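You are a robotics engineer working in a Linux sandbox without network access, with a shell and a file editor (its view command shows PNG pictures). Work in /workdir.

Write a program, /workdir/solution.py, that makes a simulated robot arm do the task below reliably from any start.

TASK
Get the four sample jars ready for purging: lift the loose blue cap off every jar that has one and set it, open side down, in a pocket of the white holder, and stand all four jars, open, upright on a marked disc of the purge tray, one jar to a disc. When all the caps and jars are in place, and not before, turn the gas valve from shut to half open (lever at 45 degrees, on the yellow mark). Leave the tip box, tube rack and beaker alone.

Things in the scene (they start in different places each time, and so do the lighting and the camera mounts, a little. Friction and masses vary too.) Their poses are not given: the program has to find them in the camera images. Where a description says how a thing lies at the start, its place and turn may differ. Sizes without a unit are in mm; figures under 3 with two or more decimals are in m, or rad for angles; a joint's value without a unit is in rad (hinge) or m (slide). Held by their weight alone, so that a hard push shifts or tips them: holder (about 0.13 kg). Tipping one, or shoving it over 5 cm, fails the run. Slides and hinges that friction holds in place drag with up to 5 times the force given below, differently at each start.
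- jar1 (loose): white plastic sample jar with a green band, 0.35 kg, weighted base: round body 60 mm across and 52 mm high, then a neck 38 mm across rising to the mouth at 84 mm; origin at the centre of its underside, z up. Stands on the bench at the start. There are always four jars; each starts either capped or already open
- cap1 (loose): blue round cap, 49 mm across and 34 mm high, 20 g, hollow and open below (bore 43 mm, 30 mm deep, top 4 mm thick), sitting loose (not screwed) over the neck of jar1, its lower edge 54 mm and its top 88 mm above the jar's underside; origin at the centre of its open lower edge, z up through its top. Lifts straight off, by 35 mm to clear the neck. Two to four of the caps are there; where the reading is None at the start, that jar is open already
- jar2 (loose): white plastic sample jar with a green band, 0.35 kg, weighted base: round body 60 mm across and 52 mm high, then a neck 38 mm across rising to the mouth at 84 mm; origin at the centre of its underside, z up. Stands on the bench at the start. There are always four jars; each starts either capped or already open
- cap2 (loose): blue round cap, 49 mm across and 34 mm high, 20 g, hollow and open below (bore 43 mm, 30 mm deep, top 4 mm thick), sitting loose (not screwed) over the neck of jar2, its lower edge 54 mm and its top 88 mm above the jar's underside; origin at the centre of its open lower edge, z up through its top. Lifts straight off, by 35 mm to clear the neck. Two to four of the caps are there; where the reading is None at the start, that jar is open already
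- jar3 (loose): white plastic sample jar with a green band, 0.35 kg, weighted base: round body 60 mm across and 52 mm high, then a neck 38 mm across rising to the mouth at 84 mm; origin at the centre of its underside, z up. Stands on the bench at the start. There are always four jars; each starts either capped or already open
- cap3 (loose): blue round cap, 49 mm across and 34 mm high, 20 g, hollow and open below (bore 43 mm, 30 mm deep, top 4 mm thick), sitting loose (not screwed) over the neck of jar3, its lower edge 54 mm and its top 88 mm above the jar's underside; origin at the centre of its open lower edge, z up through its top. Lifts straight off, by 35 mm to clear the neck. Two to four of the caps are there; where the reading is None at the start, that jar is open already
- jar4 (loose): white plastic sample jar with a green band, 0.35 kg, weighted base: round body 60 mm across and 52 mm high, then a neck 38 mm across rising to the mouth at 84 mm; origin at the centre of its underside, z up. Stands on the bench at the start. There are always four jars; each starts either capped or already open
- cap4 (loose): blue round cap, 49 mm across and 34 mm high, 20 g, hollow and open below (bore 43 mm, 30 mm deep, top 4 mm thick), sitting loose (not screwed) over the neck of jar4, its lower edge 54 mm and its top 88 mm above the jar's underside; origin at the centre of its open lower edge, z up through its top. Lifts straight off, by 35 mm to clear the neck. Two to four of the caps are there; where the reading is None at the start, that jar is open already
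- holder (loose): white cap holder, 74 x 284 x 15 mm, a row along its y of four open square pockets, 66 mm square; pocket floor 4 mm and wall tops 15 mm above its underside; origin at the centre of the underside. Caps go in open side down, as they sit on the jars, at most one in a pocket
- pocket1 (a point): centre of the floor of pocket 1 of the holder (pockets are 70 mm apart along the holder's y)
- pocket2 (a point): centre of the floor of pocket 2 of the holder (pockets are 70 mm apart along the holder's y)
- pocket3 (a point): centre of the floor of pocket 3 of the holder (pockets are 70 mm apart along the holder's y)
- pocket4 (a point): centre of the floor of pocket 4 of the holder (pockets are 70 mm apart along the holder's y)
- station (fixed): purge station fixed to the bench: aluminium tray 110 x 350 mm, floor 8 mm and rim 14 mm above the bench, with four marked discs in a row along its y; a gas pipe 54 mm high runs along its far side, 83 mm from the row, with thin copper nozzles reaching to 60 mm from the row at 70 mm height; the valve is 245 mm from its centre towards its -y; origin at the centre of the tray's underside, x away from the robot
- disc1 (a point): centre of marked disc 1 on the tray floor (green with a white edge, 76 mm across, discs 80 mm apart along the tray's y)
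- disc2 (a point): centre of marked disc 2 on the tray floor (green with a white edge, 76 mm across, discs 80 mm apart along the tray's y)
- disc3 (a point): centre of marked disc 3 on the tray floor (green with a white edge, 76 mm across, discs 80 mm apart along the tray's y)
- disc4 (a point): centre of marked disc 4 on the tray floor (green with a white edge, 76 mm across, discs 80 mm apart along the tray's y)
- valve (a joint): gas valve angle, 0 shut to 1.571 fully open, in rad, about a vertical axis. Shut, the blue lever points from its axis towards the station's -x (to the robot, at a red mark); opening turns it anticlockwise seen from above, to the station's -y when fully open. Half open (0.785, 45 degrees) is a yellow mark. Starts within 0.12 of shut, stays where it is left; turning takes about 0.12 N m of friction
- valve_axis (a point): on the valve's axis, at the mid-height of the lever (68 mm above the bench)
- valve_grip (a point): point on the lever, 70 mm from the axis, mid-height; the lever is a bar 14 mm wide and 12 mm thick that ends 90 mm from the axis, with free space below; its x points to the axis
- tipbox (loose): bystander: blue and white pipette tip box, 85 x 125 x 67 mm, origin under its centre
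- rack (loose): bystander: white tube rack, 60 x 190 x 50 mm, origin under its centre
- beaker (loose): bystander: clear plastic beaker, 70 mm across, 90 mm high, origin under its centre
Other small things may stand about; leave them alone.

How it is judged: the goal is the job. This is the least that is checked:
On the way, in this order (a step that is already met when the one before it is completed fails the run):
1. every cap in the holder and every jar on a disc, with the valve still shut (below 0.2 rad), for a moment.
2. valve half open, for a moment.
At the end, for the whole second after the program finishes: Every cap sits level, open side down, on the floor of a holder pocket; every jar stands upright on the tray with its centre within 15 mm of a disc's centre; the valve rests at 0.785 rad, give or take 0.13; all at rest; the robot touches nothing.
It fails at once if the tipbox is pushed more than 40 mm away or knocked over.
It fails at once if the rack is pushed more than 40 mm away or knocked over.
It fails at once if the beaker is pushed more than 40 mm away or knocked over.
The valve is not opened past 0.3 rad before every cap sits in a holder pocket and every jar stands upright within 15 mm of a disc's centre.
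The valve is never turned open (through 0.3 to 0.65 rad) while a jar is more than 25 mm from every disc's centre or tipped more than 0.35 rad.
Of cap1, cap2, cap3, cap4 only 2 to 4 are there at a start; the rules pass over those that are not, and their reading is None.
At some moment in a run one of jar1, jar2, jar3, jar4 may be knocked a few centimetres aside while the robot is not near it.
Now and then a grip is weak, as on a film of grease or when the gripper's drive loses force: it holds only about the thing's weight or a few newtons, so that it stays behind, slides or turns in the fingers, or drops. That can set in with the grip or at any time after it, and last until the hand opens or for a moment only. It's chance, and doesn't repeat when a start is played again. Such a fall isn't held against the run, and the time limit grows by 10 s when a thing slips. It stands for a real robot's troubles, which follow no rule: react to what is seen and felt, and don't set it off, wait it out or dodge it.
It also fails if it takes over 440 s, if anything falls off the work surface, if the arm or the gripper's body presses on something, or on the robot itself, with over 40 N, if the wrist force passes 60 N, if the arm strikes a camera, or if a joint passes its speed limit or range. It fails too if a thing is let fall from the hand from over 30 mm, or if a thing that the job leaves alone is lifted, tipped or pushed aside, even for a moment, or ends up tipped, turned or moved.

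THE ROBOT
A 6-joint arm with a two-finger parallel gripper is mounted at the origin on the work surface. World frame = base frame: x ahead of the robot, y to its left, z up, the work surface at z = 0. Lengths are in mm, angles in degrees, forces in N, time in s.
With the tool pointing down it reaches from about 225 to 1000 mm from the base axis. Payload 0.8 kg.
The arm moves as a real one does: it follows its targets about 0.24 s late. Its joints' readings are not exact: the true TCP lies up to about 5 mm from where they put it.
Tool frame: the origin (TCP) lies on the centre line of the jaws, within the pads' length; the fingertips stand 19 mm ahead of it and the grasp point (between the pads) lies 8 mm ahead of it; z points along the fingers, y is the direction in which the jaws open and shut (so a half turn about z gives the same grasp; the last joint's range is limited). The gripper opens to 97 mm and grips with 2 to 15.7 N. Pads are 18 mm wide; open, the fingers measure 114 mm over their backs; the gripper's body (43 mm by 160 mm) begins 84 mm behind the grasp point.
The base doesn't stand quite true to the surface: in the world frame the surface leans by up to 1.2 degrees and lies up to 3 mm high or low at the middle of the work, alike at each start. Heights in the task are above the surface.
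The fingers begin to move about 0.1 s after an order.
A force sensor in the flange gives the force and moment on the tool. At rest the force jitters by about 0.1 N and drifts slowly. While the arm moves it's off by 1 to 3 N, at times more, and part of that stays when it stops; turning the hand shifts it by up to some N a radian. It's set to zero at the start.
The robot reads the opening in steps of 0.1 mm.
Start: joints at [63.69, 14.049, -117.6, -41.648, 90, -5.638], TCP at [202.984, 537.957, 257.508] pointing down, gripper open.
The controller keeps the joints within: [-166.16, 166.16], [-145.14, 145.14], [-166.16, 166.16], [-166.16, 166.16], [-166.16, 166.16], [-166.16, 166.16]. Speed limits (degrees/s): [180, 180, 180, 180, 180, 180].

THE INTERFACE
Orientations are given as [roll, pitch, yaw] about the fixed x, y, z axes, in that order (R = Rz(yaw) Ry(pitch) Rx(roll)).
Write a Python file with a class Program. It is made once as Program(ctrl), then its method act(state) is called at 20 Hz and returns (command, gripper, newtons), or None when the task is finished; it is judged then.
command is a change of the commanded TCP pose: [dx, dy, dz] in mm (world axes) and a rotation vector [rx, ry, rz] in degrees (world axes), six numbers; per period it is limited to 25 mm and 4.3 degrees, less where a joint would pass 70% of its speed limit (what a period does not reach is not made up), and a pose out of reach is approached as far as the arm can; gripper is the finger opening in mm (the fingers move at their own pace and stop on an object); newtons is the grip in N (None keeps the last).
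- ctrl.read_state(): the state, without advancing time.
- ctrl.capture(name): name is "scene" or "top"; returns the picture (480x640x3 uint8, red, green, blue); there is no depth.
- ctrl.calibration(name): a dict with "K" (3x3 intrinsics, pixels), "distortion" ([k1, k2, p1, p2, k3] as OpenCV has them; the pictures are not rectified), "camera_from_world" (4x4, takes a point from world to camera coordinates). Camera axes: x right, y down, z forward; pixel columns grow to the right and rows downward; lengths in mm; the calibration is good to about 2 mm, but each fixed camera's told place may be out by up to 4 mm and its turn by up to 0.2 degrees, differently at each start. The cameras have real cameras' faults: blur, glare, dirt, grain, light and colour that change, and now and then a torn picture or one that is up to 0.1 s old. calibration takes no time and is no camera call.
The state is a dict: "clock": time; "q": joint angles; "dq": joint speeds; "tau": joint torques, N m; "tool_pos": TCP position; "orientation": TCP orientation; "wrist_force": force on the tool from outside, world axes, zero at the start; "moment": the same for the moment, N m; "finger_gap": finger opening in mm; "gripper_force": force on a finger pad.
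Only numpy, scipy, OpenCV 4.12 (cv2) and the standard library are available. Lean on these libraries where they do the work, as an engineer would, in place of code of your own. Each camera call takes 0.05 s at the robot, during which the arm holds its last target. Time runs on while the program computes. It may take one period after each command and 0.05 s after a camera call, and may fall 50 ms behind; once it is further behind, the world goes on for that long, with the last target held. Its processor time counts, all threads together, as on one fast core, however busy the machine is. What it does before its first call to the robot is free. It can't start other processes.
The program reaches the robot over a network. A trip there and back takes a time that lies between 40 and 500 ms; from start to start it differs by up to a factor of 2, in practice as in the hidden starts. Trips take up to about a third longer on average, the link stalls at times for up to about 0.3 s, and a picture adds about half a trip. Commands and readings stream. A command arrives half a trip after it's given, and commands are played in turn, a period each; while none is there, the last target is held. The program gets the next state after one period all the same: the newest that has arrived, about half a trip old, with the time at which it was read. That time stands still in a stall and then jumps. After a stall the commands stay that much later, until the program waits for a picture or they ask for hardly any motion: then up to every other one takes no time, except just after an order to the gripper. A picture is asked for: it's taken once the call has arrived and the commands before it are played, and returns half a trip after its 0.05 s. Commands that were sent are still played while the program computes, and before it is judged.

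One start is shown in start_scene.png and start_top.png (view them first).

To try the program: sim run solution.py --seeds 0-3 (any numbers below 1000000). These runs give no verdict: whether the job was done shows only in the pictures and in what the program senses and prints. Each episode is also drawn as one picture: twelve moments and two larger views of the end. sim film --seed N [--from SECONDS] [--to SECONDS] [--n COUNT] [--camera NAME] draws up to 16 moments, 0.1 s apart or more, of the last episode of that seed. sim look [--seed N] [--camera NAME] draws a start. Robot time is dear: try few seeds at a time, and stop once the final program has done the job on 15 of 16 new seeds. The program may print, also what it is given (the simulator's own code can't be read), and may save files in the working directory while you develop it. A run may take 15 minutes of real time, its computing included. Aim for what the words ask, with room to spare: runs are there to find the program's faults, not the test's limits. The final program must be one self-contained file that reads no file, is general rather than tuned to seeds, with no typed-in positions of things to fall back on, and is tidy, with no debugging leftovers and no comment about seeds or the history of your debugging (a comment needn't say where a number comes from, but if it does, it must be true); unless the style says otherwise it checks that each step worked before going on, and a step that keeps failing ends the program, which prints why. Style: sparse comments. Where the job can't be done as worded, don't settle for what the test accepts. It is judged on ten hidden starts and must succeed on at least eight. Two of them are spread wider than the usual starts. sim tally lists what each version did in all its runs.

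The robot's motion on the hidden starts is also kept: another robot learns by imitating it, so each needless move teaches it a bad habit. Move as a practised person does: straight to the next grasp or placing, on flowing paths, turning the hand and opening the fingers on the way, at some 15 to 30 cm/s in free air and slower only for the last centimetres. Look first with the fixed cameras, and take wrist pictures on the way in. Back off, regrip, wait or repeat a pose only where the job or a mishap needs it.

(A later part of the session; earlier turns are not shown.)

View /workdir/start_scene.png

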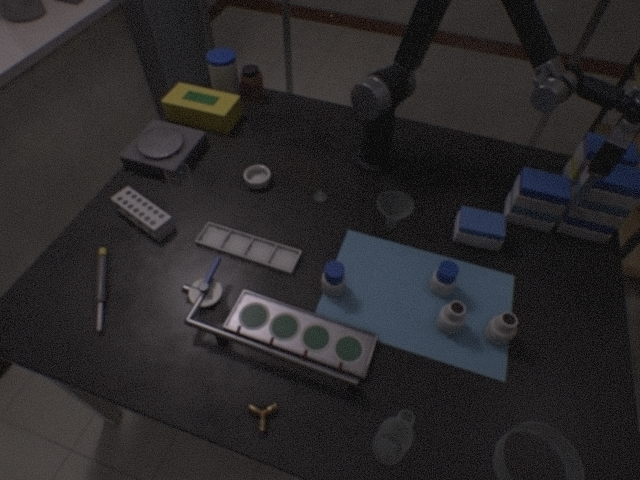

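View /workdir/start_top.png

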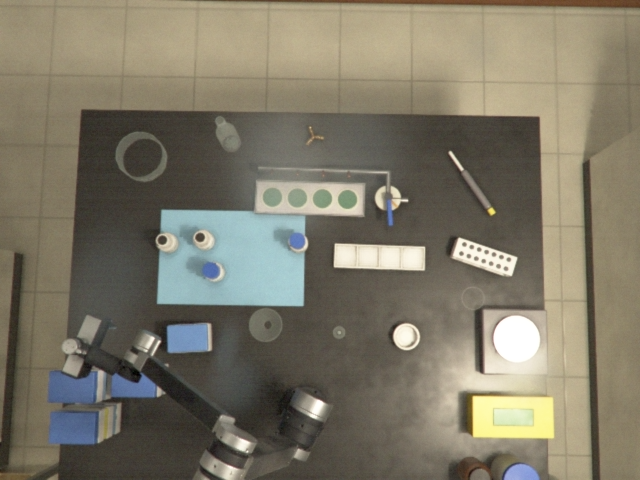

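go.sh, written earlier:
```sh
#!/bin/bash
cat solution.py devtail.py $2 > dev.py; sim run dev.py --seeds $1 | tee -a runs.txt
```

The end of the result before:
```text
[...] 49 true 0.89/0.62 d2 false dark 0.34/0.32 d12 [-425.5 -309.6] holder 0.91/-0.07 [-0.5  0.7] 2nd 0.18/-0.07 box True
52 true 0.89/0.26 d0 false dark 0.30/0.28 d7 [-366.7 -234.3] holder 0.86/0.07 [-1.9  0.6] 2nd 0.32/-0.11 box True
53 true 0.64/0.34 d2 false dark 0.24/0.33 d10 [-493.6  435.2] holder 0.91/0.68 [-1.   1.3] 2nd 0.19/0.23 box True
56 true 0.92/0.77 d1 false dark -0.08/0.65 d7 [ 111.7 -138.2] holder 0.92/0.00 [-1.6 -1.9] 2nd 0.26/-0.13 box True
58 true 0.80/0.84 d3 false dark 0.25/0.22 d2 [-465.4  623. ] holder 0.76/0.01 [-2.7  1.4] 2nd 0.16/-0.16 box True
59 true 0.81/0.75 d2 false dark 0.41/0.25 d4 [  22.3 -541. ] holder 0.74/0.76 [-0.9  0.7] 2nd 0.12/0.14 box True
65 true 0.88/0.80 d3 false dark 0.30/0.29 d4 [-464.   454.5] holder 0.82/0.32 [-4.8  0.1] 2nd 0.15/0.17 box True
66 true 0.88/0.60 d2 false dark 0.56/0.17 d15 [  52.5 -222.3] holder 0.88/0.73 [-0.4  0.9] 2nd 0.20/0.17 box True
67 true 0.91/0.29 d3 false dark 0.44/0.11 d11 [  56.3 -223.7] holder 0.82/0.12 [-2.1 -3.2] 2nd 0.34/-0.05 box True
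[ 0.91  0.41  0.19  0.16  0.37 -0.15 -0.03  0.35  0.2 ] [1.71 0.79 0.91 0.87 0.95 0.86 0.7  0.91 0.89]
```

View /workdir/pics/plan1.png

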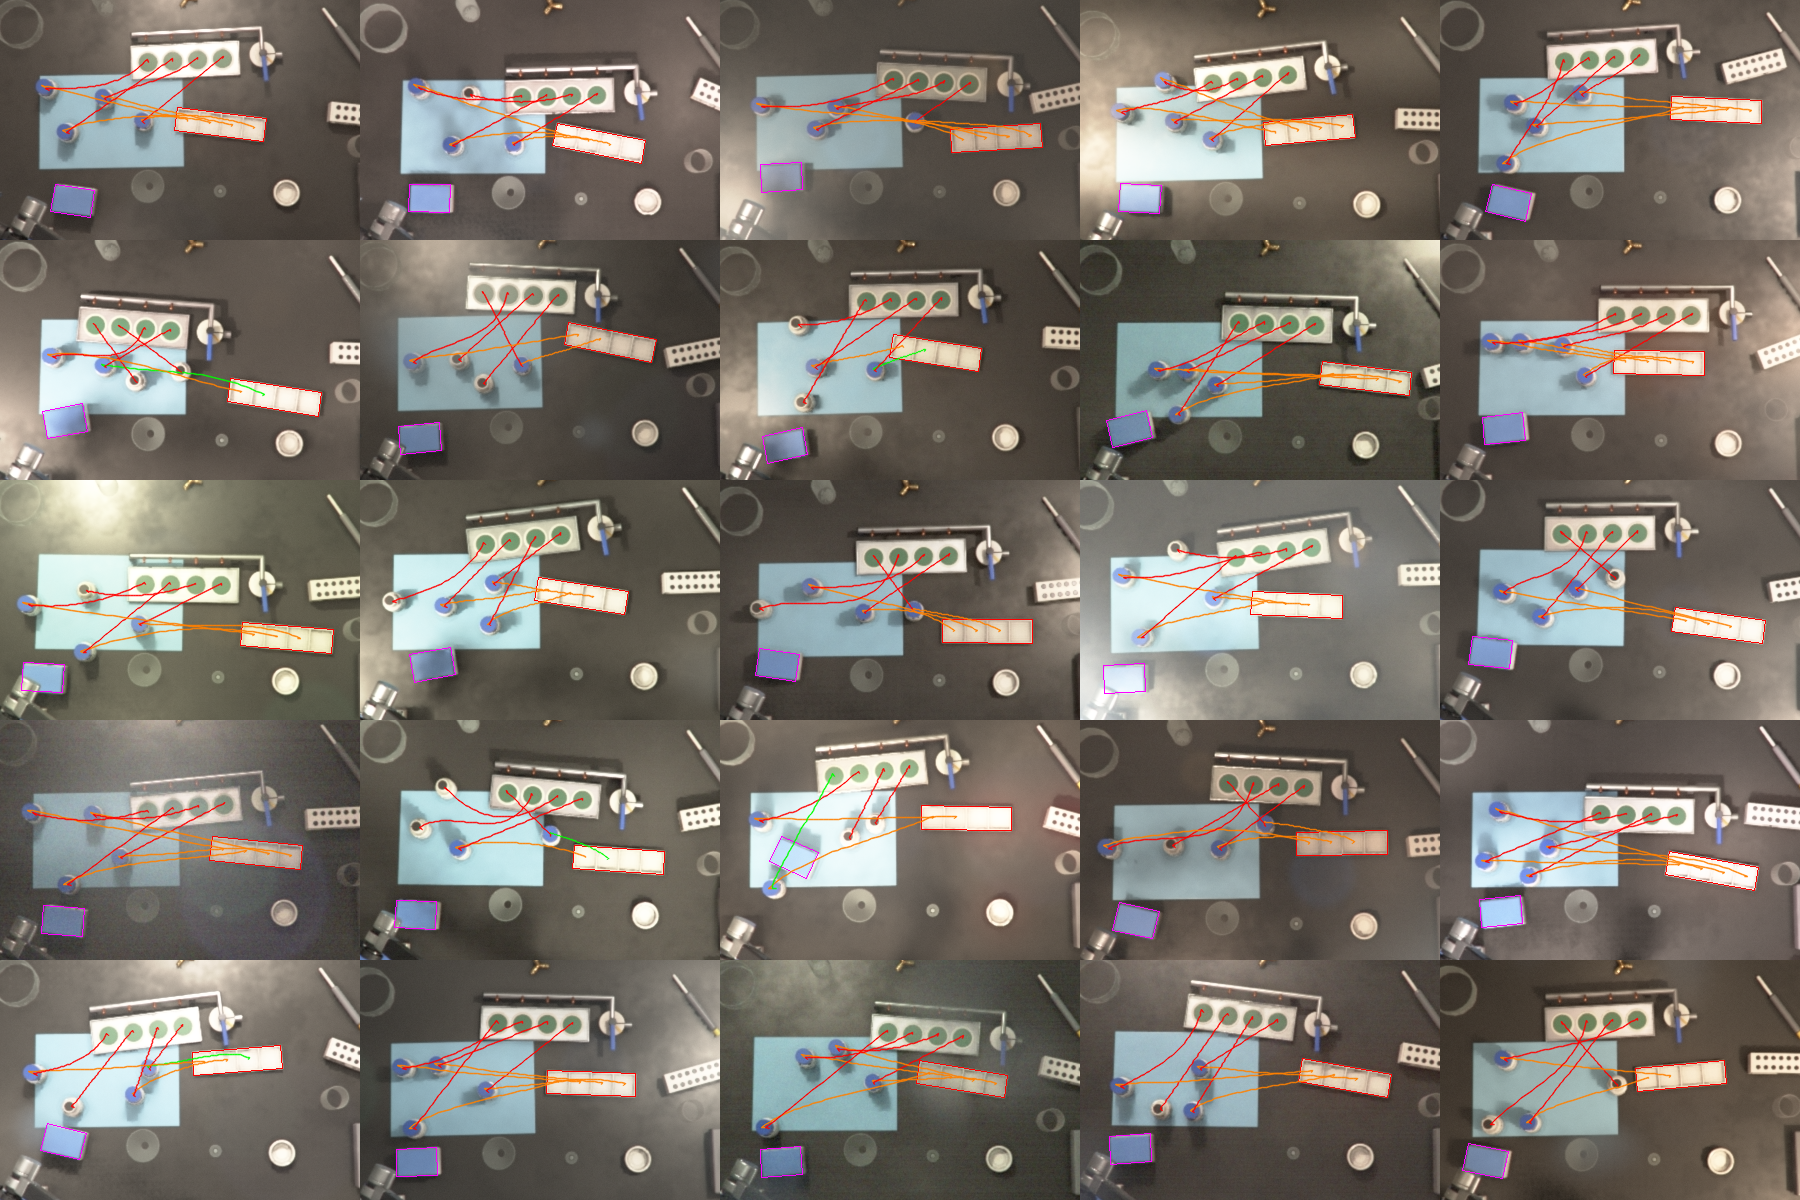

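```bash
cd /workdir; cat > t8.py <<'E'
import pickle,glob
from solution import *
np.set_printoptions(precision=2,suppress=True,linewidth=200)
rows=[]
for i,f in enumerate(sorted(glob.glob('data/*.pkl'))):
    d=pickle.load(open(f,'rb'))
    b=Bench(Camera(d['top_cal']),Camera(d['scene_cal']))
    V=[View(c,d[n][0]) for c,n in zip(b.cameras,('top','scene'))]
    b.discover(V)
    js=[(V[1].find(j.shape,around(j.xy,6,2))[0],j.capped) for j in b.jars]
    st=Sighting.near(V,DISC_ROW,b.station,4).scores
    bx=Sighting.near(V,TIP_BOX,b.tip_box,4).scores
    lv=b.read_valve(V[1:],np.arange(-.3,1.7,.005))[0]
    if min(js)[0]<.33 or st.min()<.45 or bx.mean()<.3 or lv<.35:
        print(i,['%.2f%s'%(a,'C' if c else 'J') for a,c in js],st,'box',bx,'lever %.2f'%lv)
        if min(js)[0]<.3 or st.min()<.45:
            c=d['scene'][0][180:400,150:570];rows.append(np.hstack([d['top'][0][130:350,120:540],np.clip(c*(250/np.percentile(c,99.7)),0,255).astype(np.uint8)]))
if len(rows)%2:rows.append(rows[0]*0)
cv2.imwrite('pics/o.png',np.vstack([np.hstack(rows[i:i+2]) for i in range(0,len(rows),2)])[...,::-1])
E
OMP_NUM_THREADS=1 python3 t8.py
```

View /workdir/pics/o.png

```text
10 ['0.64C', '0.70C', '0.53C', '0.55C'] [0.82 0.62] box [-0.    0.49] lever 0.66
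25 ['0.72C', '0.62C', '0.58C', '0.28C'] [0.55 0.49] box [0.67 0.43] lever 0.60
31 ['0.72J', '0.70J', '0.61C', '0.71C'] [0.35 0.48] box [0.51 0.59] lever 0.65
43 ['0.83C', '0.81C', '0.70C', '0.17J'] [0.84 0.69] box [0.62 0.58] lever 0.76
44 ['0.74C', '0.65C', '0.35C', '0.32C'] [0.83 0.59] box [0.35 0.45] lever 0.69
47 ['0.49C', '0.35C', '0.40C', '0.28C'] [0.69 0.75] box [0.53 0.4 ] lever 0.64
52 ['0.65J', '0.66J', '0.42C', '0.26C'] [0.77 0.2 ] box [0.7 0.4] lever 0.34
61 ['0.70J', '0.37C', '0.33C', '0.34C'] [0.91 0.73] box [0.58 0.44] lever 0.57
67 ['0.75C', '0.69C', '0.54J', '0.30C'] [0.78 0.52] box [0.33 0.5 ] lever 0.36
```

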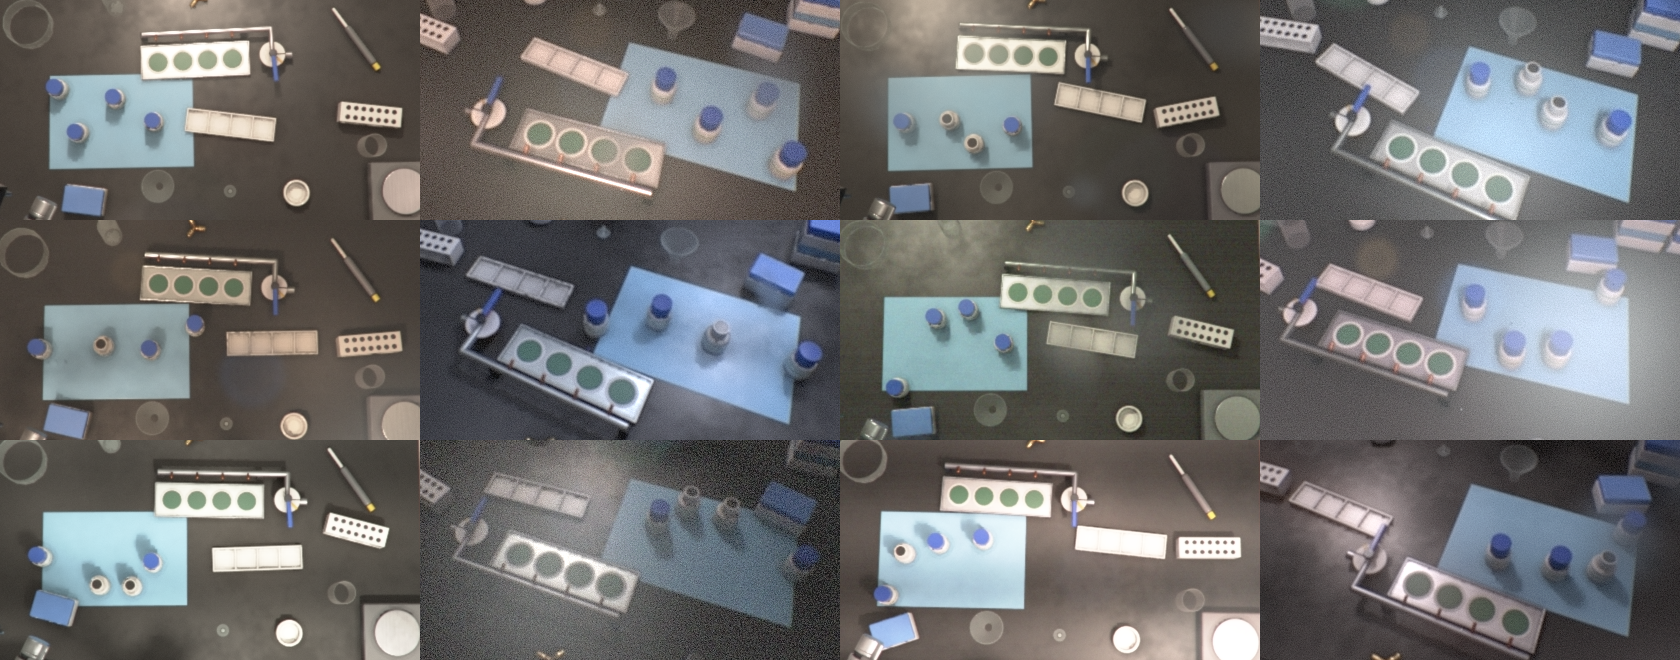

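```bash
cd /workdir; cat > ed.py <<'E'
s=open('solution.py').read()
def rep(a,b):
    global s
    assert s.count(a)==1,a
    s=s.replace(a,b)
def between(a,b,new):
    global s
    i=s.index(a);j=s.index(b,i);s=s[:i]+new+s[j:]
rep('np.radians(0.5)','np.radians(0.45)')
rep('(0, 0), 2) + 25','(0, 0), 2) + 15')
rep('/ (0.25 * near)','/ (0.2 * near)');rep('/ (0.12 * near)','/ (0.08 * near)')
rep('np.argmax(np.maximum(top, 0) + np.maximum(scene, 0))','np.argmax(1.5 * np.maximum(top, 0) + np.maximum(scene, 0))')
rep('''    bias: np.ndarray = 0.0  # where it is, less where the scene camera alone puts it
''','''    bias: np.ndarray = 0.0  # where it is, less where the scene camera alone puts it
    faint: bool = False  # glare hides it from the scene camera where it stands
''')
between('        """Poses at which to look','    def discover','''        """Poses at which to look for jars and caps: not by the pipe or the valve, whose shadows look like mouths."""
        poses = grid(np.arange(*WORK_X, 4.0), np.arange(*WORK_Y, 4.0), [0])
        by_pipe = np.all(np.abs(local(self.station, poses[:, :2]) - (88, -40)) < (44, 225), axis=1)
        return poses[~by_pipe & (distance(poses, self.valve_axis) > 66)]

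''')
rep('if station.scores.min() < SEEN:','if station.scores.min() < 0.7 * SEEN:')
rep('''        if holder.scores.max() < SEEN:
            return''','''        if holder.scores.max() < 1.5 * SEEN:
            return''')
rep('''        found = sorted((s for s in found if distance(*s.poses) < 9), key=lambda s: -s.scores.sum())[:4]
        if len(found) < 4 or found[3].scores.mean() < 1.75 * SEEN:
            return "four jars"
''','''        *found, runner_up = sorted(found, key=lambda s: -s.strength)[:5]
        if found[3].strength < max(3 * SEEN, runner_up.strength + SEEN / 2):
            return "four jars"
''')
rep('''    @property
    def pose(self):''','''    @property
    def strength(self):
        return np.maximum(self.scores, 0).sum() if distance(*self.poses) < 9 else self.scores.max()

    @property
    def pose(self):''')
rep('''        self.jars = [Jar(s.pose[:2], s.shape is not MOUTH, bias=np.clip(s.pose - s.poses[1], -4, 4)[:2]) for s in found]
''','''        self.jars = [Jar(s.pose[:2], s.shape is not MOUTH, bias=np.clip(s.pose - s.poses[1], -4, 4)[:2],
                         faint=s.scores[1] < FAINT) for s in found]
''')
rep('SEEN = 0.2\n','SEEN, FAINT = 0.2, 0.35  # outline scores\n')
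rep('box.scores.mean() > SEEN / 2','box.scores.max() > SEEN')
rep('''        for _, _, xy, base in blue:
            if abs(base - self.floor(xy) - CAP_SEAT) < 9:
                jars.append(Jar(xy, True, self.floor(xy)))''','''        for _, aside, xy, base in blue:
            if abs(base - self.floor(xy) - CAP_SEAT) < 9:
                jars.append(Jar(xy, True, self.floor(xy), faint=aside < FAINT))''')
rep('''            if min(above, aside) > SEEN and above + aside > 4 * SEEN and all(distance(xy, j.xy) > 30 for j in jars):
                unmoved = any(distance(xy, jar.xy) < 6 and jar.lean is None for jar in self.jars)
                lean = None if unmoved else self.lean(xy, 60)
                jars.append(Jar(xy, False, self.floor(xy) if lean is None else max(base, 0), lean))''','''            unmoved = any(distance(xy, jar.xy) < 7 and jar.lean is None for jar in self.jars)
            if above + max(aside, 0) > (2 if unmoved else 4) * SEEN and all(distance(xy, j.xy) > 30 for j in jars):
                lean = None if unmoved else self.lean(xy, 60)
                jars.append(Jar(xy, False, self.floor(xy) if lean is None else max(base, 0), lean, faint=aside < FAINT))''')
rep('''            base = max(base - (7.5 if turns == 1 else 0), POCKET_FLOOR)''','''            base = max(base - (10 if turns == 1 else 5), POCKET_FLOOR)  # a tilted cap needs a deeper grip''')
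rep('''            if jar.lean is None and (shift > 4 or not jar.capped):''','''            if jar.lean is None and not jar.faint and (shift > 4 or not jar.capped):''')
rep('''        if novelty.max() < SEEN or score < 1.75 * SEEN:
            return Seen.MISSING
        jar.base, jar.lean = self.floor(pose[:2]), None''','''        if novelty.max() < SEEN or score < FAINT:
            return Seen.AS_BELIEVED if jar.faint else Seen.MISSING
        jar.base, jar.lean, jar.faint = self.floor(pose[:2]), None, False''')
rep('''            jar.capped = False
            bench.caps.append(Cap(place))''','''            jar.capped = jar.faint = False
            bench.caps.append(Cap(place))''')
rep('''                    jar.xy, jar.base, jar.lean = lost, bench.floor(lost), bench.lean(lost, 70)''','''                    jar.xy, jar.base, jar.lean, jar.faint = lost, bench.floor(lost), bench.lean(lost, 70), False''')
rep('''            jar.xy, jar.base, jar.lean = place, TRAY_FLOOR, None''','''            jar.xy, jar.base, jar.lean, jar.faint = place, TRAY_FLOOR, None, False''')
rep('or thing.lean is not None\n','or thing.lean is not None or thing.faint\n')
rep('/ 2 + 12, 56)','/ 2 + 12, 64)')
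between('            if score < SEEN:\n                continue','            end = HALF','''            if score > SEEN and abs(angle - bench.valve_angle) > 0.075:
                bench.valve_angle = angle
            if abs(bench.valve_angle - HALF_OPEN) <= 0.075:
                return True
''')
rep('''            bench.valve_angle = HALF_OPEN
            yield from arm.hold(0.3)
''','''            yield from arm.hold(0.3)
            if abs(arm.state["finger_gap"] - LEVER_WIDTH) < 4:
                bench.valve_angle = HALF_OPEN
''')
rep('LEVER_RADIUS, LEVER_HEIGHT, HALF_OPEN = 70.0, 68.0, np.pi / 4','LEVER_RADIUS, LEVER_HEIGHT, LEVER_WIDTH, HALF_OPEN = 70.0, 68.0, 14.0, np.pi / 4')
rep('the valve is not seen to rest half open','the valve does not come to rest half open')
open('solution.py','w').write(s)
E
python3 ed.py; export OMP_NUM_THREADS=1; python3 t7.py; python3 t8.py; python3 t6.py; python3 t5.py | cut -c1-60 | head -11
cat > t9.py <<'E'
import glob,cv2
from lg import *
n=0
for f in glob.glob('logs/*.pkl'):
    P=[r[2] for r in load(f[5:-4]) if r[0]=='pic' and r[1]=='scene']
    G=[cv2.GaussianBlur(p.mean(2).astype(np.float32),(0,0),1.5) for p in P];M=np.median(G,0).astype(np.float32)
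    for i,g in enumerate(G):
        n+=1
        sh=[cv2.phaseCorrelate(M[j:j+60,:200],g[j:j+60,:200],cv2.createHanningWindow((200,60),cv2.CV_32F))[0][0] for j in range(60,420,60)]
        if np.abs(sh).max()>.8: print(f,i,np.round(sh,1))
print(n)
E
python3 t9.py
```

```text
1 true 0.92/0.91 d2 false blue 0.47/0.16 d16 [ -67.4 -249. ] holder 0.92/0.82 [1.3 3.9] 2nd 0.44/0.21 box True
5 true 0.24/0.91 d6 false dark 0.29/0.21 d10 [-76.7  45. ] holder 0.36/-0.19 [-0.2  1.3] 2nd 0.07/0.20 box True
14 true 0.94/0.83 d2 false dark 0.35/0.33 d1 [  74.3 -484.3] holder 0.87/0.68 [-0.7  0.5] 2nd 0.38/0.32 box True
19 true 0.96/0.86 d3 false dark 0.30/0.48 d2 [-384.3 -234.6] holder 0.82/0.07 [0.8 1.2] 2nd 0.22/0.13 box True
21 true 0.95/0.67 d3 false dark 0.24/0.31 d4 [-375.9 -180.2] holder 0.86/-0.15 [-1.4  1.9] 2nd 0.33/-0.02 box True
33 true 0.93/0.93 d4 false dark 0.42/0.25 d16 [ 122.2 -431.1] holder 0.81/0.50 [-1.3  1.1] 2nd 0.12/-0.00 box True
41 true 0.96/0.71 d3 false dark 0.29/0.27 d4 [-306.2 -303.4] holder 0.85/-0.13 [0.6 0.2] 2nd 0.27/-0.29 box True
49 true 0.95/0.79 d2 false dark 0.34/0.32 d11 [-426.6 -308.5] holder 0.91/-0.08 [0.  0.7] 2nd 0.19/-0.07 box True
52 true 0.96/0.37 d1 false dark 0.31/0.29 d8 [-365.5 -236.3] holder 0.86/0.07 [-1.5  0.1] 2nd 0.32/-0.11 box True
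56 true 0.93/0.87 d1 false dark 0.34/0.11 d16 [-209. -413.] holder 0.92/-0.01 [-1.2 -1.4] 2nd 0.27/-0.15 box True
58 true 0.83/0.89 d0 false dark 0.23/0.23 d7 [-404.2 -293.1] holder 0.76/0.02 [-2.7  1.5] 2nd 0.16/-0.15 box True
59 true 0.91/0.88 d1 false dark 0.41/0.24 d4 [  22.2 -541.3] holder 0.73/0.75 [-1.1  1. ] 2nd 0.22/0.39 box True
65 true 0.89/0.85 d1 false dark 0.30/0.29 d4 [-461.4  457.2] holder 0.82/0.33 [-4.3 -0. ] 2nd 0.20/0.16 box True
67 true 0.97/0.40 d3 false dark 0.13/0.37 d13 [-394.3 -387.2] holder 0.82/0.12 [-1.8 -2.8] 2nd 0.34/-0.04 box True
[ 1.03  0.3   0.24  0.17  0.36 -0.19 -0.02  0.51  0.34] [1.86 0.77 0.95 0.93 0.95 0.86 0.7  0.99 0.98]
43 ['0.93C', '0.91C', '0.83C', '0.17J'] [0.96 0.88] box [0.74 0.7 ] lever 0.88
52 ['0.65J', '0.67J', '0.59C', '0.37C'] [0.92 0.34] box [0.82 0.56] lever 0.46
None 0.15601730346679688 [ 492.  -193.5   -0.2]
   Cap(xy=array([483.4, 222.7]), base=0.0, lean=None, loose=True, checked=False, turns=0, axis=None) [530.  15.]
   Cap(xy=array([ 474.9, -272.1]), base=np.float64(8.0), lean=np.float64(1.3482700429498844), loose=True, checked=False, turns=0, axis=None) [545.  15.]
   Cap(xy=array([ 467.3, -471.7]), base=0.0, lean=None, loose=True, checked=False, turns=2, axis=None) [545.  15.]
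[(array([436.7, 317.6]), True, None), (array([416.9, 200.1]), False, None), (array([479.7, 357.3]), False, None), (array([535.2, 255. ]), False, None)]
None 0.1492011547088623 [ 431.1 -270.4    0. ]
   Cap(xy=array([477.3,  -9.3]), base=0.0, lean=None, loose=True, checked=False, turns=0, axis=None) None
   Cap(xy=array([ 352.1, -170.7]), base=0.0, lean=None, loose=True, checked=False, turns=1, axis=np.float64(0.03916666666666666)) None
   Cap(xy=array([357.2, 259.3]), base=0.0, lean=None, loose=True, checked=False, turns=2, axis=None) None
   Cap(xy=array([ 409.7, -323. ]), base=np.float64(12.0), lean=np.float64(0.022632838687176096), loose=True, checked=False, turns=2, axis=None) None
[(array([400.4, 200.7]), False, None), (array([462.1, 120.9]), False, None), (array([481.3, 267.9]), False, None), (array([428.1, 400.1]), False, None)]
None 0.1392531394958496 [ 531.  -164.9   -0.1]
   Cap(xy=array([499.7, -30.3]), base=4.0, lean=np.float64(-0.07795007217975859), loose=True, checked=False, turns=0, axis=None) None
   Cap(xy=array([502.1,  66.9]), base=0.0, lean=None, loose=True, checked=False, turns=0, axis=None) None
   Cap(xy=array([ 527.2, -174.1]), base=np.float64(10.0), lean=np.float64(1.492846254615138), loose=True, checked=False, turns=0, axis=None) None
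[(array([512.7, 191. ]), False, None), (array([470.1, 462. ]), False, None), (array([439.3, 292.9]), False, None), (array([352.4, 340.8]), False, None)]
539412 14 [367. 321.] 0.95 round 0.79 lying 0.67 B [1.   1. 
539412 14 [423. 209.] 0.94 round 0.78 lying 0.64 B [1.   1. 
539412 14 [483. 369.] 0.93 round 0.75 lying 0.63 B [1.   1. 
539412 14 [ 483. -286.] 0.83 round 0.61 lying 0.48 B [0.98 0
539412 16 [423. 209.] 0.94 round 0.78 lying 0.64 B [1.   1. 
539412 16 [444. 328.] 0.87 round 0.72 lying 0.65 B [1.   1. 
539412 16 [ 483. -285.] 0.83 round 0.62 lying 0.50 B [0.99 0
539412 16 [486. 371.] 0.83 round 0.63 lying 0.60 B [1.   1. 
539412 43 [547.  14.] 0.95 round 0.80 lying 0.70 B [1.   1. 
539412 43 [424. 209.] 0.94 round 0.77 lying 0.65 B [1.   1. 
539412 43 [444. 328.] 0.86 round 0.71 lying 0.65 B [1.   1. 
logs/303299.pkl 3 [ 0.1  0.2  0.  -0.  -0.   0.9]
logs/303299.pkl 4 [ 0.6  0.1  0.1  0.4 -0.1  2.6]
logs/303299.pkl 6 [ 0.8  0.3  0.2 -0.9 -0.2 -2. ]
logs/303299.pkl 8 [85.4  0.   0.2  0.3  0.3 -0.2]
logs/303299.pkl 9 [ 64.9   0.1   0.1 -89.7  -0.1  -0.2]
logs/303299.pkl 10 [53.2  0.1  0.2 -0.2  0.2 -0.4]
logs/303299.pkl 11 [77.9  0.2  0.3 -0.7 -0.4 -2.6]
logs/303299.pkl 12 [ 81.8  97.1   0.2 -89.9  -0.2  98.8]
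logs/428156.pkl 3 [85.2  0.1  0.  -0.3 -0.1 -6.4]
logs/428156.pkl 4 [87.   0.9  0.  -0.2 -0.   0. ]
logs/428156.pkl 5 [ 0.1  0.9 -0.2 -0.2 -0.   0.8]
logs/428156.pkl 6 [-95.9  -0.1   0.   -0.2   0.1  -0.2]
logs/428156.pkl 7 [-97.  102.3  -0.2  -0.6   0.  -98.7]
logs/428156.pkl 8 [-97.6  95.9   0.4  -0.2   0.  -97.3]
logs/428156.pkl 9 [ -99.2   99.4    0.  -109.1    0.     0.7]
logs/428156.pkl 10 [-96.9 107.8   0.   -0.2   0.  -98.8]
logs/428156.pkl 11 [-96.9 106.2  -0.2 -89.2   0.1 -96.8]
logs/428156.pkl 12 [ -96.9  109.9   -0.1 -102.1    0.1  -97.5]
logs/428156.pkl 13 [  0.  102.1  -0.5 -93.9  -0.1 -97.9]
logs/428156.pkl 14 [-94.9  99.4   0.1 -89.7   0.   -0.3]
logs/428156.pkl 15 [-95.6  99.5  -0.1 -87.   -0.  -96.6]
logs/278613.pkl 4 [-92.6   0.7   0.2   7.5   0.1  -0.6]
logs/278613.pkl 5 [80.4  0.7  0.2  0.   0.2  0.2]
logs/278613.pkl 6 [90.8  0.1  0.2  0.2  0.   0.1]
logs/278613.pkl 7 [ 97.1   0.5   0.2   0.1   0.2 -21. ]
logs/278613.pkl 8 [98.   0.8  0.4 87.8  0.2 27.9]
logs/278613.pkl 9 [-85.2   0.4   0.3  -0.1   0.2  12.6]
logs/278613.pkl 10 [103.3   0.2   0.5  88.5   0.1  -0.6]
logs/278613.pkl 11 [99.8  0.3  0.3 87.2  0.2  0.5]
logs/278613.pkl 12 [102.7   0.4   0.7  87.4   0.3  -1. ]
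logs/278613.pkl 13 [-87.8 -95.3   0.5   0.8   0.5  94.3]
logs/278613.pkl 14 [95.5 99.7  0.4 88.1  0.3 -0.7]
logs/278613.pkl 15 [94.8 99.9  1.  87.6  0.2 94.5]
logs/278613.pkl 16 [94.9  0.   0.6 87.5  0.3 94.2]
logs/278613.pkl 17 [-86.5  99.1   0.9  99.1   0.2  27.9]
logs/397552.pkl 4 [ 0.2  0.2  0.1 98.6  0.1 -0.2]
logs/397552.pkl 5 [87.5 92.1  0.2 96.6  0.2 -0.2]
logs/397552.pkl 6 [99.  91.4  0.2 25.6  0.1 -0.1]
logs/397552.pkl 7 [99.4  0.2  0.2 86.4  0.3  0.5]
logs/397552.pkl 8 [ 96.4 103.   -0.  102.    0.2  -0.3]
logs/397552.pkl 9 [ 98.7   0.4  -0.  101.6   0.2  96. ]
logs/515456.pkl 1 [ 0.1 -0.   0.  -0.   0.1  0.8]
logs/515456.pkl 2 [  0.1  68.5   0.1 100.    0.1   0.4]
logs/515456.pkl 3 [  0.3   0.3   0.  -98.4   0.   78.9]
logs/515456.pkl 4 [ 86.    0.1   0.3 100.1  -0.1  -0. ]
logs/515456.pkl 5 [-86.9  69.5   0.2  99.9  -0.1   0.1]
logs/515456.pkl 6 [23.2 -0.1  0.5 99.6  0.1 90.2]
logs/515456.pkl 7 [ 23.6  78.    0.2 -98.8   0.1   0.2]
logs/515456.pkl 8 [ 105.8    0.2    0.6 -101.2    0.    83.4]
logs/515456.pkl 9 [ 24.3  81.8   0.3 -98.6   0.   88.1]
logs/515456.pkl 10 [-87.2   0.1   0.8  85.3   0.1  96.7]
logs/515456.pkl 11 [101.1  81.4   0.2 -98.5  -0.7  -0.2]
logs/539412.pkl 3 [82.6  0.3  0.2 -0.1 -0.1  0.2]
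logs/539412.pkl 4 [86.3  0.3  0.3 -0.2 -0.1  0.1]
logs/539412.pkl 5 [83.   0.5  0.  -0.3 -0.1  0.3]
logs/539412.pkl 6 [-93.4   0.2   0.3  -0.2   0.    0.2]
logs/539412.pkl 7 [-99.4   0.1   0.3  10.2   0.    0.2]
logs/539412.pkl 8 [-86.2  97.2   0.5  13.6  -0.1   0.2]
logs/539412.pkl 9 [-99.2   0.7   0.4  10.5   0.1  80.8]
logs/539412.pkl 10 [-111.3  -95.5    0.6    4.  -100.2    0.2]
logs/539412.pkl 11 [ 88.   97.    0.6  10.1 -93.4  81.4]
logs/539412.pkl 12 [ -87.  -101.2    0.2   19.5  -90.7   81.4]
logs/539412.pkl 13 [-99.9  92.9   0.5  21.6 -95.3  80.2]
logs/539412.pkl 14 [-87.2  61.6   0.1  17.2 -92.6  81.1]
logs/539412.pkl 15 [  -86.9    94.3     0.4    13.9 -2238.8    82.3]
logs/539412.pkl 16 [ -93.9 -101.4  -83.7   16.8  -79.6   82.9]
logs/305453.pkl 5 [93.5 -0.2  0.2  0.3 -0.1 -0. ]
logs/305453.pkl 6 [93.1  0.3  0.3  0.3  0.1 -0. ]
logs/305453.pkl 7 [93.4  0.1  0.4 23.5  0.1 -0.2]
logs/305453.pkl 8 [92.  94.5  0.3  0.2  0.  -0.6]
logs/305453.pkl 9 [89.2  1.2  0.5  4.5  0.   0.5]
logs/305453.pkl 10 [ 92.6 104.4   0.5   6.2 -96.3  -0.1]
logs/305453.pkl 11 [  94.8   95.9    0.3   -6.3 -100.1   96. ]
logs/305453.pkl 12 [92.2  0.8  0.9  0.   0.2 96. ]
105
```

```bash
cd /workdir; cat > d3.py <<'E'

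_Log = Program
class Program(_Log):
    def run(s):
        yield from super().run()
        b=s.bench
        yield from s.travel(b.valve_axis+(-230,-230),260,60)
        yield from s.arm.hold(.3)
        v=s.view('top')
        print('cal',bool(b.hand_marks),'valve %.2f %.3f'%b.read_valve([v],np.arange(0,1.5,.005)),'jars',[(v.find(j.shape,around(j.xy,6,2))[1][:2]-b.discs[np.argmin(distance(b.discs,j.xy))]).round().tolist() for j in b.jars],
          'caps',[(b.off_pocket(v.find(CAP_IN_POCKET,around(c.xy,8,2))[1][:2]).round().tolist(),v.attitude(c.xy,4)[0]) for c in b.caps])
E
ls data/r* | sed -n '24p;33p;48p'; ./go.sh 20-25 d3.py | grep -v drawn
```

```text
data/r003cfe9a.pkl
data/r004da826.pkl
data/r0074fbbe.pkl
seed 20: ran (65.91 s, 0.52 s of it while the program computed)
  peaks (forces smoothed over 0.04 s; joint_speed as a share of its limit): {'wrist_N': 13.69, 'joint_speed': 0.22}
  printed:
    key 656513
    Done: caps in the holder, jars on the discs, valve half open.
    cal True valve 0.95 0.772 jars [[2.0, 0.0], [-0.0, 0.0], [1.0, -1.0], [2.0, 1.0]] caps [([-0.0, 0.0], 0), ([-2.0, -0.0], 0), ([-0.0, 1.0], 0)]
    t 63.3667
seed 21: ran (84.76 s, 0.53 s of it while the program computed)
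  peaks (forces smoothed over 0.04 s; joint_speed as a share of its limit): {'wrist_N': 24.93, 'joint_speed': 0.23}
  printed:
    key 481895
    39.5 s: a jar has moved
    43.1 s: a jar slipped
    Done: caps in the holder, jars on the discs, valve half open.
    cal True valve 0.91 0.748 jars [[3.0, 2.0], [1.0, 2.0], [-0.0, 1.0], [1.0, 1.0]] caps [([-1.0, -0.0], 0), ([-1.0, -0.0], 0), ([-3.0, -1.0], 0)]
    t 82.0083
seed 22: ran (79.24 s, 0.46 s of it while the program computed)
  peaks (forces smoothed over 0.04 s; joint_speed as a share of its limit): {'wrist_N': 12.66, 'joint_speed': 0.22}
  printed:
    key 292045
    Done: caps in the holder, jars on the discs, valve half open.
    cal True valve 0.96 0.758 jars [[0.0, -1.0], [-0.0, -0.0], [0.0, -0.0], [1.0, 0.0]] caps [([-2.0, -2.0], 0), ([-2.0, -2.0], 0), ([-3.0, -0.0], 0), ([-1.0, -1.0], 0)]
    t 76.825
seed 23: ran (76.51 s, 0.5 s of it while the program computed)
  peaks (forces smoothed over 0.04 s; joint_speed as a share of its limit): {'wrist_N': 7.2, 'joint_speed': 0.22}
  printed:
    key 574455
    35.3 s: a jar has moved
    Done: caps in the holder, jars on the discs, valve half open.
    cal True valve 0.88 0.780 jars [[1.0, -1.0], [0.0, -0.0], [2.0, -0.0], [-1.0, -0.0]] caps [([-3.0, -1.0], 0), ([-2.0, -1.0], 0), ([-0.0, -0.0], 0), ([-3.0, -0.0], 0)]
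    t 73.9
seed 24: ran (87.87 s, 0.44 s of it while the program computed)
  peaks (forces smoothed over 0.04 s; joint_speed as a share of its limit): {'wrist_N': 6.93, 'joint_speed': 0.22}
  printed:
    key 329798
    29.4 s: a jar has moved
    59.3 s: a cap slipped
    Done: caps in the holder, jars on the discs, valve half open.
    cal True valve 0.92 0.782 jars [[1.0, 0.0], [1.0, 0.0], [2.0, 1.0], [2.0, 0.0]] caps [([-1.0, -2.0], 0), ([-1.0, -1.0], 0), ([-2.0, -1.0], 0), ([-2.0, -1.0], 0)]
    t 84.8667
seed 25: ran (75.79 s, 0.47 s of it while the program computed)
  peaks (forces smoothed over 0.04 s; joint_speed as a share of its limit): {'wrist_N': 10.96, 'joint_speed': 0.22}
  printed:
    key 374872
    40.0 s: a jar slipped
    Done: caps in the holder, jars on the discs, valve half open.
    cal True valve 0.81 0.788 jars [[1.0, -1.0], [2.0, -1.0], [2.0, -1.0], [1.0, -1.0]] caps [([-3.0, -1.0], 0), ([-1.0, 0.0], 0), ([-0.0, 0.0], 0)]
    t 73.0083
6 run
```

```bash
cd /workdir; python3 lg.py 481895 40.8 43.2 2; echo; python3 lg.py 329798 57 59.3 2; echo; python3 lg.py 374872 37.8 40 2; python3 - <<'E'
from lg import *
import cv2
for k in (481895,656513,292045):
    S=[r for r in load(k) if r[0]=='st'];F=np.array([r[1]['wrist_force'] for r in S]);i=np.argmax(np.linalg.norm(F,axis=1));print(k,S[i][1]['clock'],F[i],S[i][2],S[i][3])
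S=[r for r in load(292045) if r[0]=='st'];t=np.array([r[1]['clock'] for r in S]);p=np.array([r[1]['tool_pos'] for r in S]);g=np.array([r[1]['finger_gap'] for r in S])
t,i=np.unique(t,return_index=True);p=p[i];g=g[i];v=np.linalg.norm(np.gradient(p,t,axis=0),axis=1)
im=np.full((700,1900,3),255,np.uint8)
for y,sc,c,o in((v,1,(0,0,255),330),(p[:,2],1.2,(255,0,0),680),(g,1.2,(0,150,0),680)):
    m=t<38;cv2.polylines(im,[np.int32(np.c_[t[m]*50,o-y[m]*sc])],False,c,1,cv2.LINE_AA)
for s in range(38):cv2.line(im,(s*50,325),(s*50,335),(0,0,0))
cv2.imwrite('pics/o.png',im)
E
```

View /workdir/pics/o.png

```text
40.84 [362.  300.1 109.9  -0.   -0. ] [362.1 300.  117.3  -0. ] [ 0.1 -1.7  0.6] 64.0 64.0 0.0
40.95 [362.2 300.   98.8  -0.   -0. ] [362. 300. 117.  -0.] [ 0.4 -1.8  0.6] 64.0 64.0 0.0
41.08 [362.2 300.   88.4  -0.   -0. ] [361.9 300.  116.8  -0. ] [ 0.5 -1.6  0.5] 64.0 64.0 0.0
41.19 [362.2 300.   81.3  -0.   -0. ] [361.9 300.  116.8  -0. ] [ 0.6 -1.6  0.7] 64.0 64.0 0.0
41.30 [362.2 300.   76.2  -0.   -0. ] [362.1 300.1 116.6  -0. ] [ 0.4 -1.8  0.5] 64.0 64.0 0.0
41.39 [362.2 300.   75.   -0.   -0. ] [362.4 300.3 115.   -0. ] [ 0.3 -1.8  0.4] 64.0 64.0 0.0
41.49 [362.2 300.   75.   -0.   -0. ] [362.3 300.3 109.7  -0. ] [ 0.2 -1.5  0.6] 30 64.0 0.0
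41.57 [362.2 300.   75.   -0.   -0. ] [362.2 300.2 103.2  -0. ] [ 0.5 -1.8  0.3] 30 64.0 0.0
41.67 [362.2 300.   75.3  -0.   -0. ] [361.8 299.9  93.8  -0. ] [ 0.2 -0.9  0.1] 30 64.0 0.0
41.80 [362.2 300.   78.5  -0.   -0. ] [361.8 299.9  85.2  -0. ] [ 0.4 -2.   0.1] 30 64.0 0.0
41.83 [362.2 300.   85.8  -0.   -0. ] [361.8 299.9  83.5  -0. ] [ 0.8 -2.   0. ] 30 64.0 0.0
42.00 [362.3 299.9  97.7  -0.   -0. ] [361.8 299.9  77.1  -0. ] [ 0.4 -1.7  0.2] 30 60.8 0.0
42.09 [363.  299.3 111.2  -0.   -0. ] [361.9 300.   75.8  -0. ] [ 0.3 -1.6  0.8] 30 49.2 0.0
42.15 [366.2 296.8 119.2  -0.   -0. ] [362.1 299.8  75.5  -0. ] [-0.4 -3.5  2.7] 30 40.7 1.2
42.29 [373.6 291.  122.4  -0.   -0. ] [362.2 300.   75.4  -0. ] [-0.4 -1.1  2.4] 30 37.6 12.0
42.39 [386.3 281.  123.   -0.   -0. ] [361.9 299.8  75.2  -0. ] [0.7 0.1 1.3] 30 37.6 10.7
42.45 [404. 267. 123.  -0.  -0.] [360.7 299.   75.4   0. ] [ 0.2 -0.9 -1. ] 30 37.8 10.6
42.58 [425.2 250.4 123.   -0.   -0. ] [359.3 298.1  84.4   0. ] [-0.7 -0.6 -1.3] 30 37.5 10.6
42.66 [446.9 233.3 123.   -0.   -0. ] [358.4 297.5  92.4   0.1] [ 0.6 -1.2 -1.7] 30 36.8 10.5
42.80 [462.2 221.3 131.   -0.   -0. ] [360.  296.3 107.1   0.2] [ 0.3 -1.6  0.5] 30 30.3 0.0
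42.89 [468.7 216.2 143.   -0.   -0. ] [365.5 293.5 114.    0.2] [-0.4 -1.   0.1] 30 30.0 0.0
43.00 [468.7 216.2 151.   -0.   -0. ] [376.8 286.7 118.8   0.2] [ 0.2 -1.4  0.3] 30 30.0 0.0
43.08 [468.8 215.9 152.   -0.   -0. ] [387.3 279.2 120.5   0.1] [ 0.  -1.6 -0.1] 30 30.0 0.0
43.17 [470.5 213.1 151.5  -0.   -0. ] [404.6 266.5 123.4   0.1] [ 0.2 -1.5  0.6] 30 30.0 0.0

57.07 [518.6 390.8 105.1   0.   -0. ] [518.8 389.8 117.   -0.1] [ 1.6  2.  -0.2] 75.0 75.0 0.0
57.15 [518.6 390.8  95.3   0.   -0. ] [518.8 390.1 117.   -0.1] [ 1.5  2.1 -0.2] 75.0 75.0 0.0
57.23 [518.6 390.8  88.2   0.   -0. ] [518.8 390.3 117.   -0. ] [1.7 2.2 0.1] 75.0 75.0 0.0
57.33 [518.6 390.8  83.2   0.   -0. ] [518.8 390.4 116.9  -0. ] [ 1.8  2.1 -0. ] 75.0 75.0 0.0
57.48 [518.6 390.8  82.   -0.    0. ] [518.7 390.6 116.9  -0. ] [ 1.8  2.3 -0.4] 75.0 75.0 0.0
57.53 [518.6 390.8  82.   -0.    0. ] [518.7 390.6 116.8  -0. ] [ 1.5  2.3 -0.2] 41 75.0 0.0
57.66 [518.6 390.8  82.   -0.    0. ] [518.6 390.6 114.6  -0. ] [0.9 1.9 0. ] 41 75.0 0.0
57.79 [518.6 390.8  82.3  -0.    0. ] [520.1 391.6 107.8  -0. ] [ 1.6  2.  -0.4] 41 75.0 0.0
57.85 [518.6 390.8  85.6  -0.    0. ] [520.7 391.9 103.6  -0. ] [ 1.4  3.  -1. ] 41 75.0 0.0
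57.95 [518.6 390.8  92.2  -0.    0. ] [521.4 392.4  96.3  -0. ] [1.5 2.2 0.3] 41 75.0 0.0
58.08 [518.6 390.8  99.2  -0.    0. ] [520.2 391.6  88.   -0. ] [ 1.2  1.8 -0.4] 41 75.0 0.0
58.16 [518.6 390.8 106.2  -0.    0. ] [519.5 391.2  84.8  -0. ] [1.8 2.4 0.1] 41 71.8 0.0
58.27 [518.6 390.7 113.7  -0.    0. ] [519.2 391.   83.2  -0. ] [1.3 2.1 0.1] 41 56.5 0.0
58.35 [518.5 389.5 123.6  -0.    0. ] [519.1 391.   82.9  -0. ] [0.9 2.2 1.5] 41 48.9 7.0
58.42 [518.5 384.9 130.8  -0.    0. ] [519.2 391.   82.9  -0. ] [1.1 2.3 1.3] 41 48.9 7.0
58.59 [518.3 374.5 133.5  -0.    0. ] [518.5 390.7  82.4  -0. ] [1.5 3.4 0. ] 41 48.8 1.3
58.69 [518.  357.2 134.   -0.    0. ] [517.4 389.9  84.9  -0. ] [ 1.5  2.8 -0.7] 41 48.8 1.3
58.78 [517.6 335.4 133.7  -0.    0. ] [517.1 389.8  91.4  -0. ] [ 1.4  3.9 -0.4] 41 48.8 1.3
58.88 [517.3 315.7 130.7  -0.    0. ] [516.7 389.3  99.1  -0. ] [ 1.3  1.8 -0.6] 41 45.3 0.0
58.98 [517.  302.6 138.7  -0.    0. ] [515.9 388.7 106.8  -0. ] [0.9 2.6 0.1] 41 41.5 0.0
59.07 [516.9 297.  150.7  -0.    0. ] [515.7 388.6 114.3  -0. ] [ 2.   1.9 -0.8] 41 41.0 0.0
59.18 [516.9 297.  158.7  -0.    0. ] [516.3 387.9 125.2   0.2] [1.3 3.1 0.1] 41 41.0 0.0
59.29 [517.  297.3 159.6  -0.    0. ] [520.  381.  133.4   0.3] [ 2.   3.4 -0.2] 41 41.0 0.0

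37.82 [545.2 409.6  93.1  -0.   -0. ] [545.4 409.  117.   -0. ] [-0.1  0.4  0.5] 64.0 64.0 0.0
37.92 [545.2 409.6  84.6  -0.   -0. ] [545.4 409.2 117.   -0. ] [-0.4  0.4  0.3] 64.0 64.0 0.0
37.98 [545.2 409.6  78.3  -0.   -0. ] [545.4 409.3 117.   -0. ] [-0.2  0.2  0.4] 64.0 64.0 0.0
37.98 [545.2 409.6  75.3   0.    0. ] [545.4 409.3 117.   -0. ] [-0.2  0.2  0.4] 64.0 64.0 0.0
38.24 [545.2 409.6  75.    0.    0. ] [545.  409.3 115.7  -0. ] [-0.4  0.4  0.6] 30 64.0 0.0
38.35 [545.2 409.6  75.    0.    0. ] [545.7 409.8 113.   -0. ] [0.1 0.3 1.2] 30 64.0 0.0
38.43 [545.2 409.6  75.    0.    0. ] [546.1 410.  109.6  -0. ] [-0.2  0.1  1.1] 30 64.0 0.0
38.52 [545.2 409.6  76.3   0.    0. ] [546.9 410.5 106.   -0. ] [-0.6  0.4  1.3] 30 64.0 0.0
38.62 [545.2 409.6  81.7   0.    0. ] [547.7 411.1 100.2  -0. ] [-1.   0.1  1.4] 30 64.0 0.0
38.71 [545.2 409.6  91.1   0.    0. ] [547.6 411.   92.6  -0. ] [-1.1  0.7  0.7] 30 64.0 0.0
38.83 [545.2 409.3 104.9   0.    0. ] [546.2 410.1  83.3  -0. ] [-0.9  0.9  1.1] 30 64.0 0.0
38.93 [545.3 407.1 116.    0.    0. ] [545.6 409.7  78.2  -0. ] [-0.4  0.4  0.7] 30 62.3 0.0
39.01 [545.5 400.6 121.3   0.    0. ] [545.5 409.7  76.7  -0. ] [-0.6  0.4  0.6] 30 53.7 0.0
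39.15 [546.2 387.8 122.8   0.    0. ] [545.5 409.8  75.9  -0. ] [-0.3  0.1  1.8] 30 37.6 12.0
39.24 [547.6 368.4 123.    0.    0. ] [545.5 409.8  75.9  -0. ] [-0.8  0.3  2.3] 30 37.6 12.0
39.33 [550.2 343.3 123.    0.    0. ] [545.5 409.8  75.9  -0. ] [-0.6  0.2  2.2] 30 37.6 12.0
39.45 [554.1 315.9 123.    0.    0. ] [543.7 408.7  76.3  -0. ] [ 0.   1.  -2.7] 30 37.6 12.0
39.55 [559.1 288.7 123.    0.    0. ] [542.8 408.2  83.9  -0. ] [ 0.3  0.6 -2.9] 30 37.5 12.0
39.64 [565.2 261.6 123.    0.    0. ] [542.6 408.   95.5  -0. ] [-0.7  1.3  0.4] 30 34.4 0.0
39.74 [569.7 242.8 131.    0.    0. ] [542.6 408.  108.5   0.1] [-0.7  0.8  0.2] 30 30.6 0.0
39.76 [571.7 234.7 143.    0.    0. ] [542.8 407.9 110.4   0.1] [-1.4  0.8  0.7] 30 30.3 0.0
39.86 [571.7 234.7 151.    0.    0. ] [545.4 403.6 119.7   0.3] [-0.1  1.1  0.8] 30 30.0 0.0
481895 37.6833 [-6.  -0.6 24.9] [554.8  62.4  86.8   0.    0. ] 50
656513 59.975 [ 0.6  6.6 12.5] [ 503.5 -271.1   75.7    0.8    0. ] 44
292045 26.3583 [-2.5  4.1 12.8] [ 409.2 -278.7   32.3   -0.     0. ] 61
```

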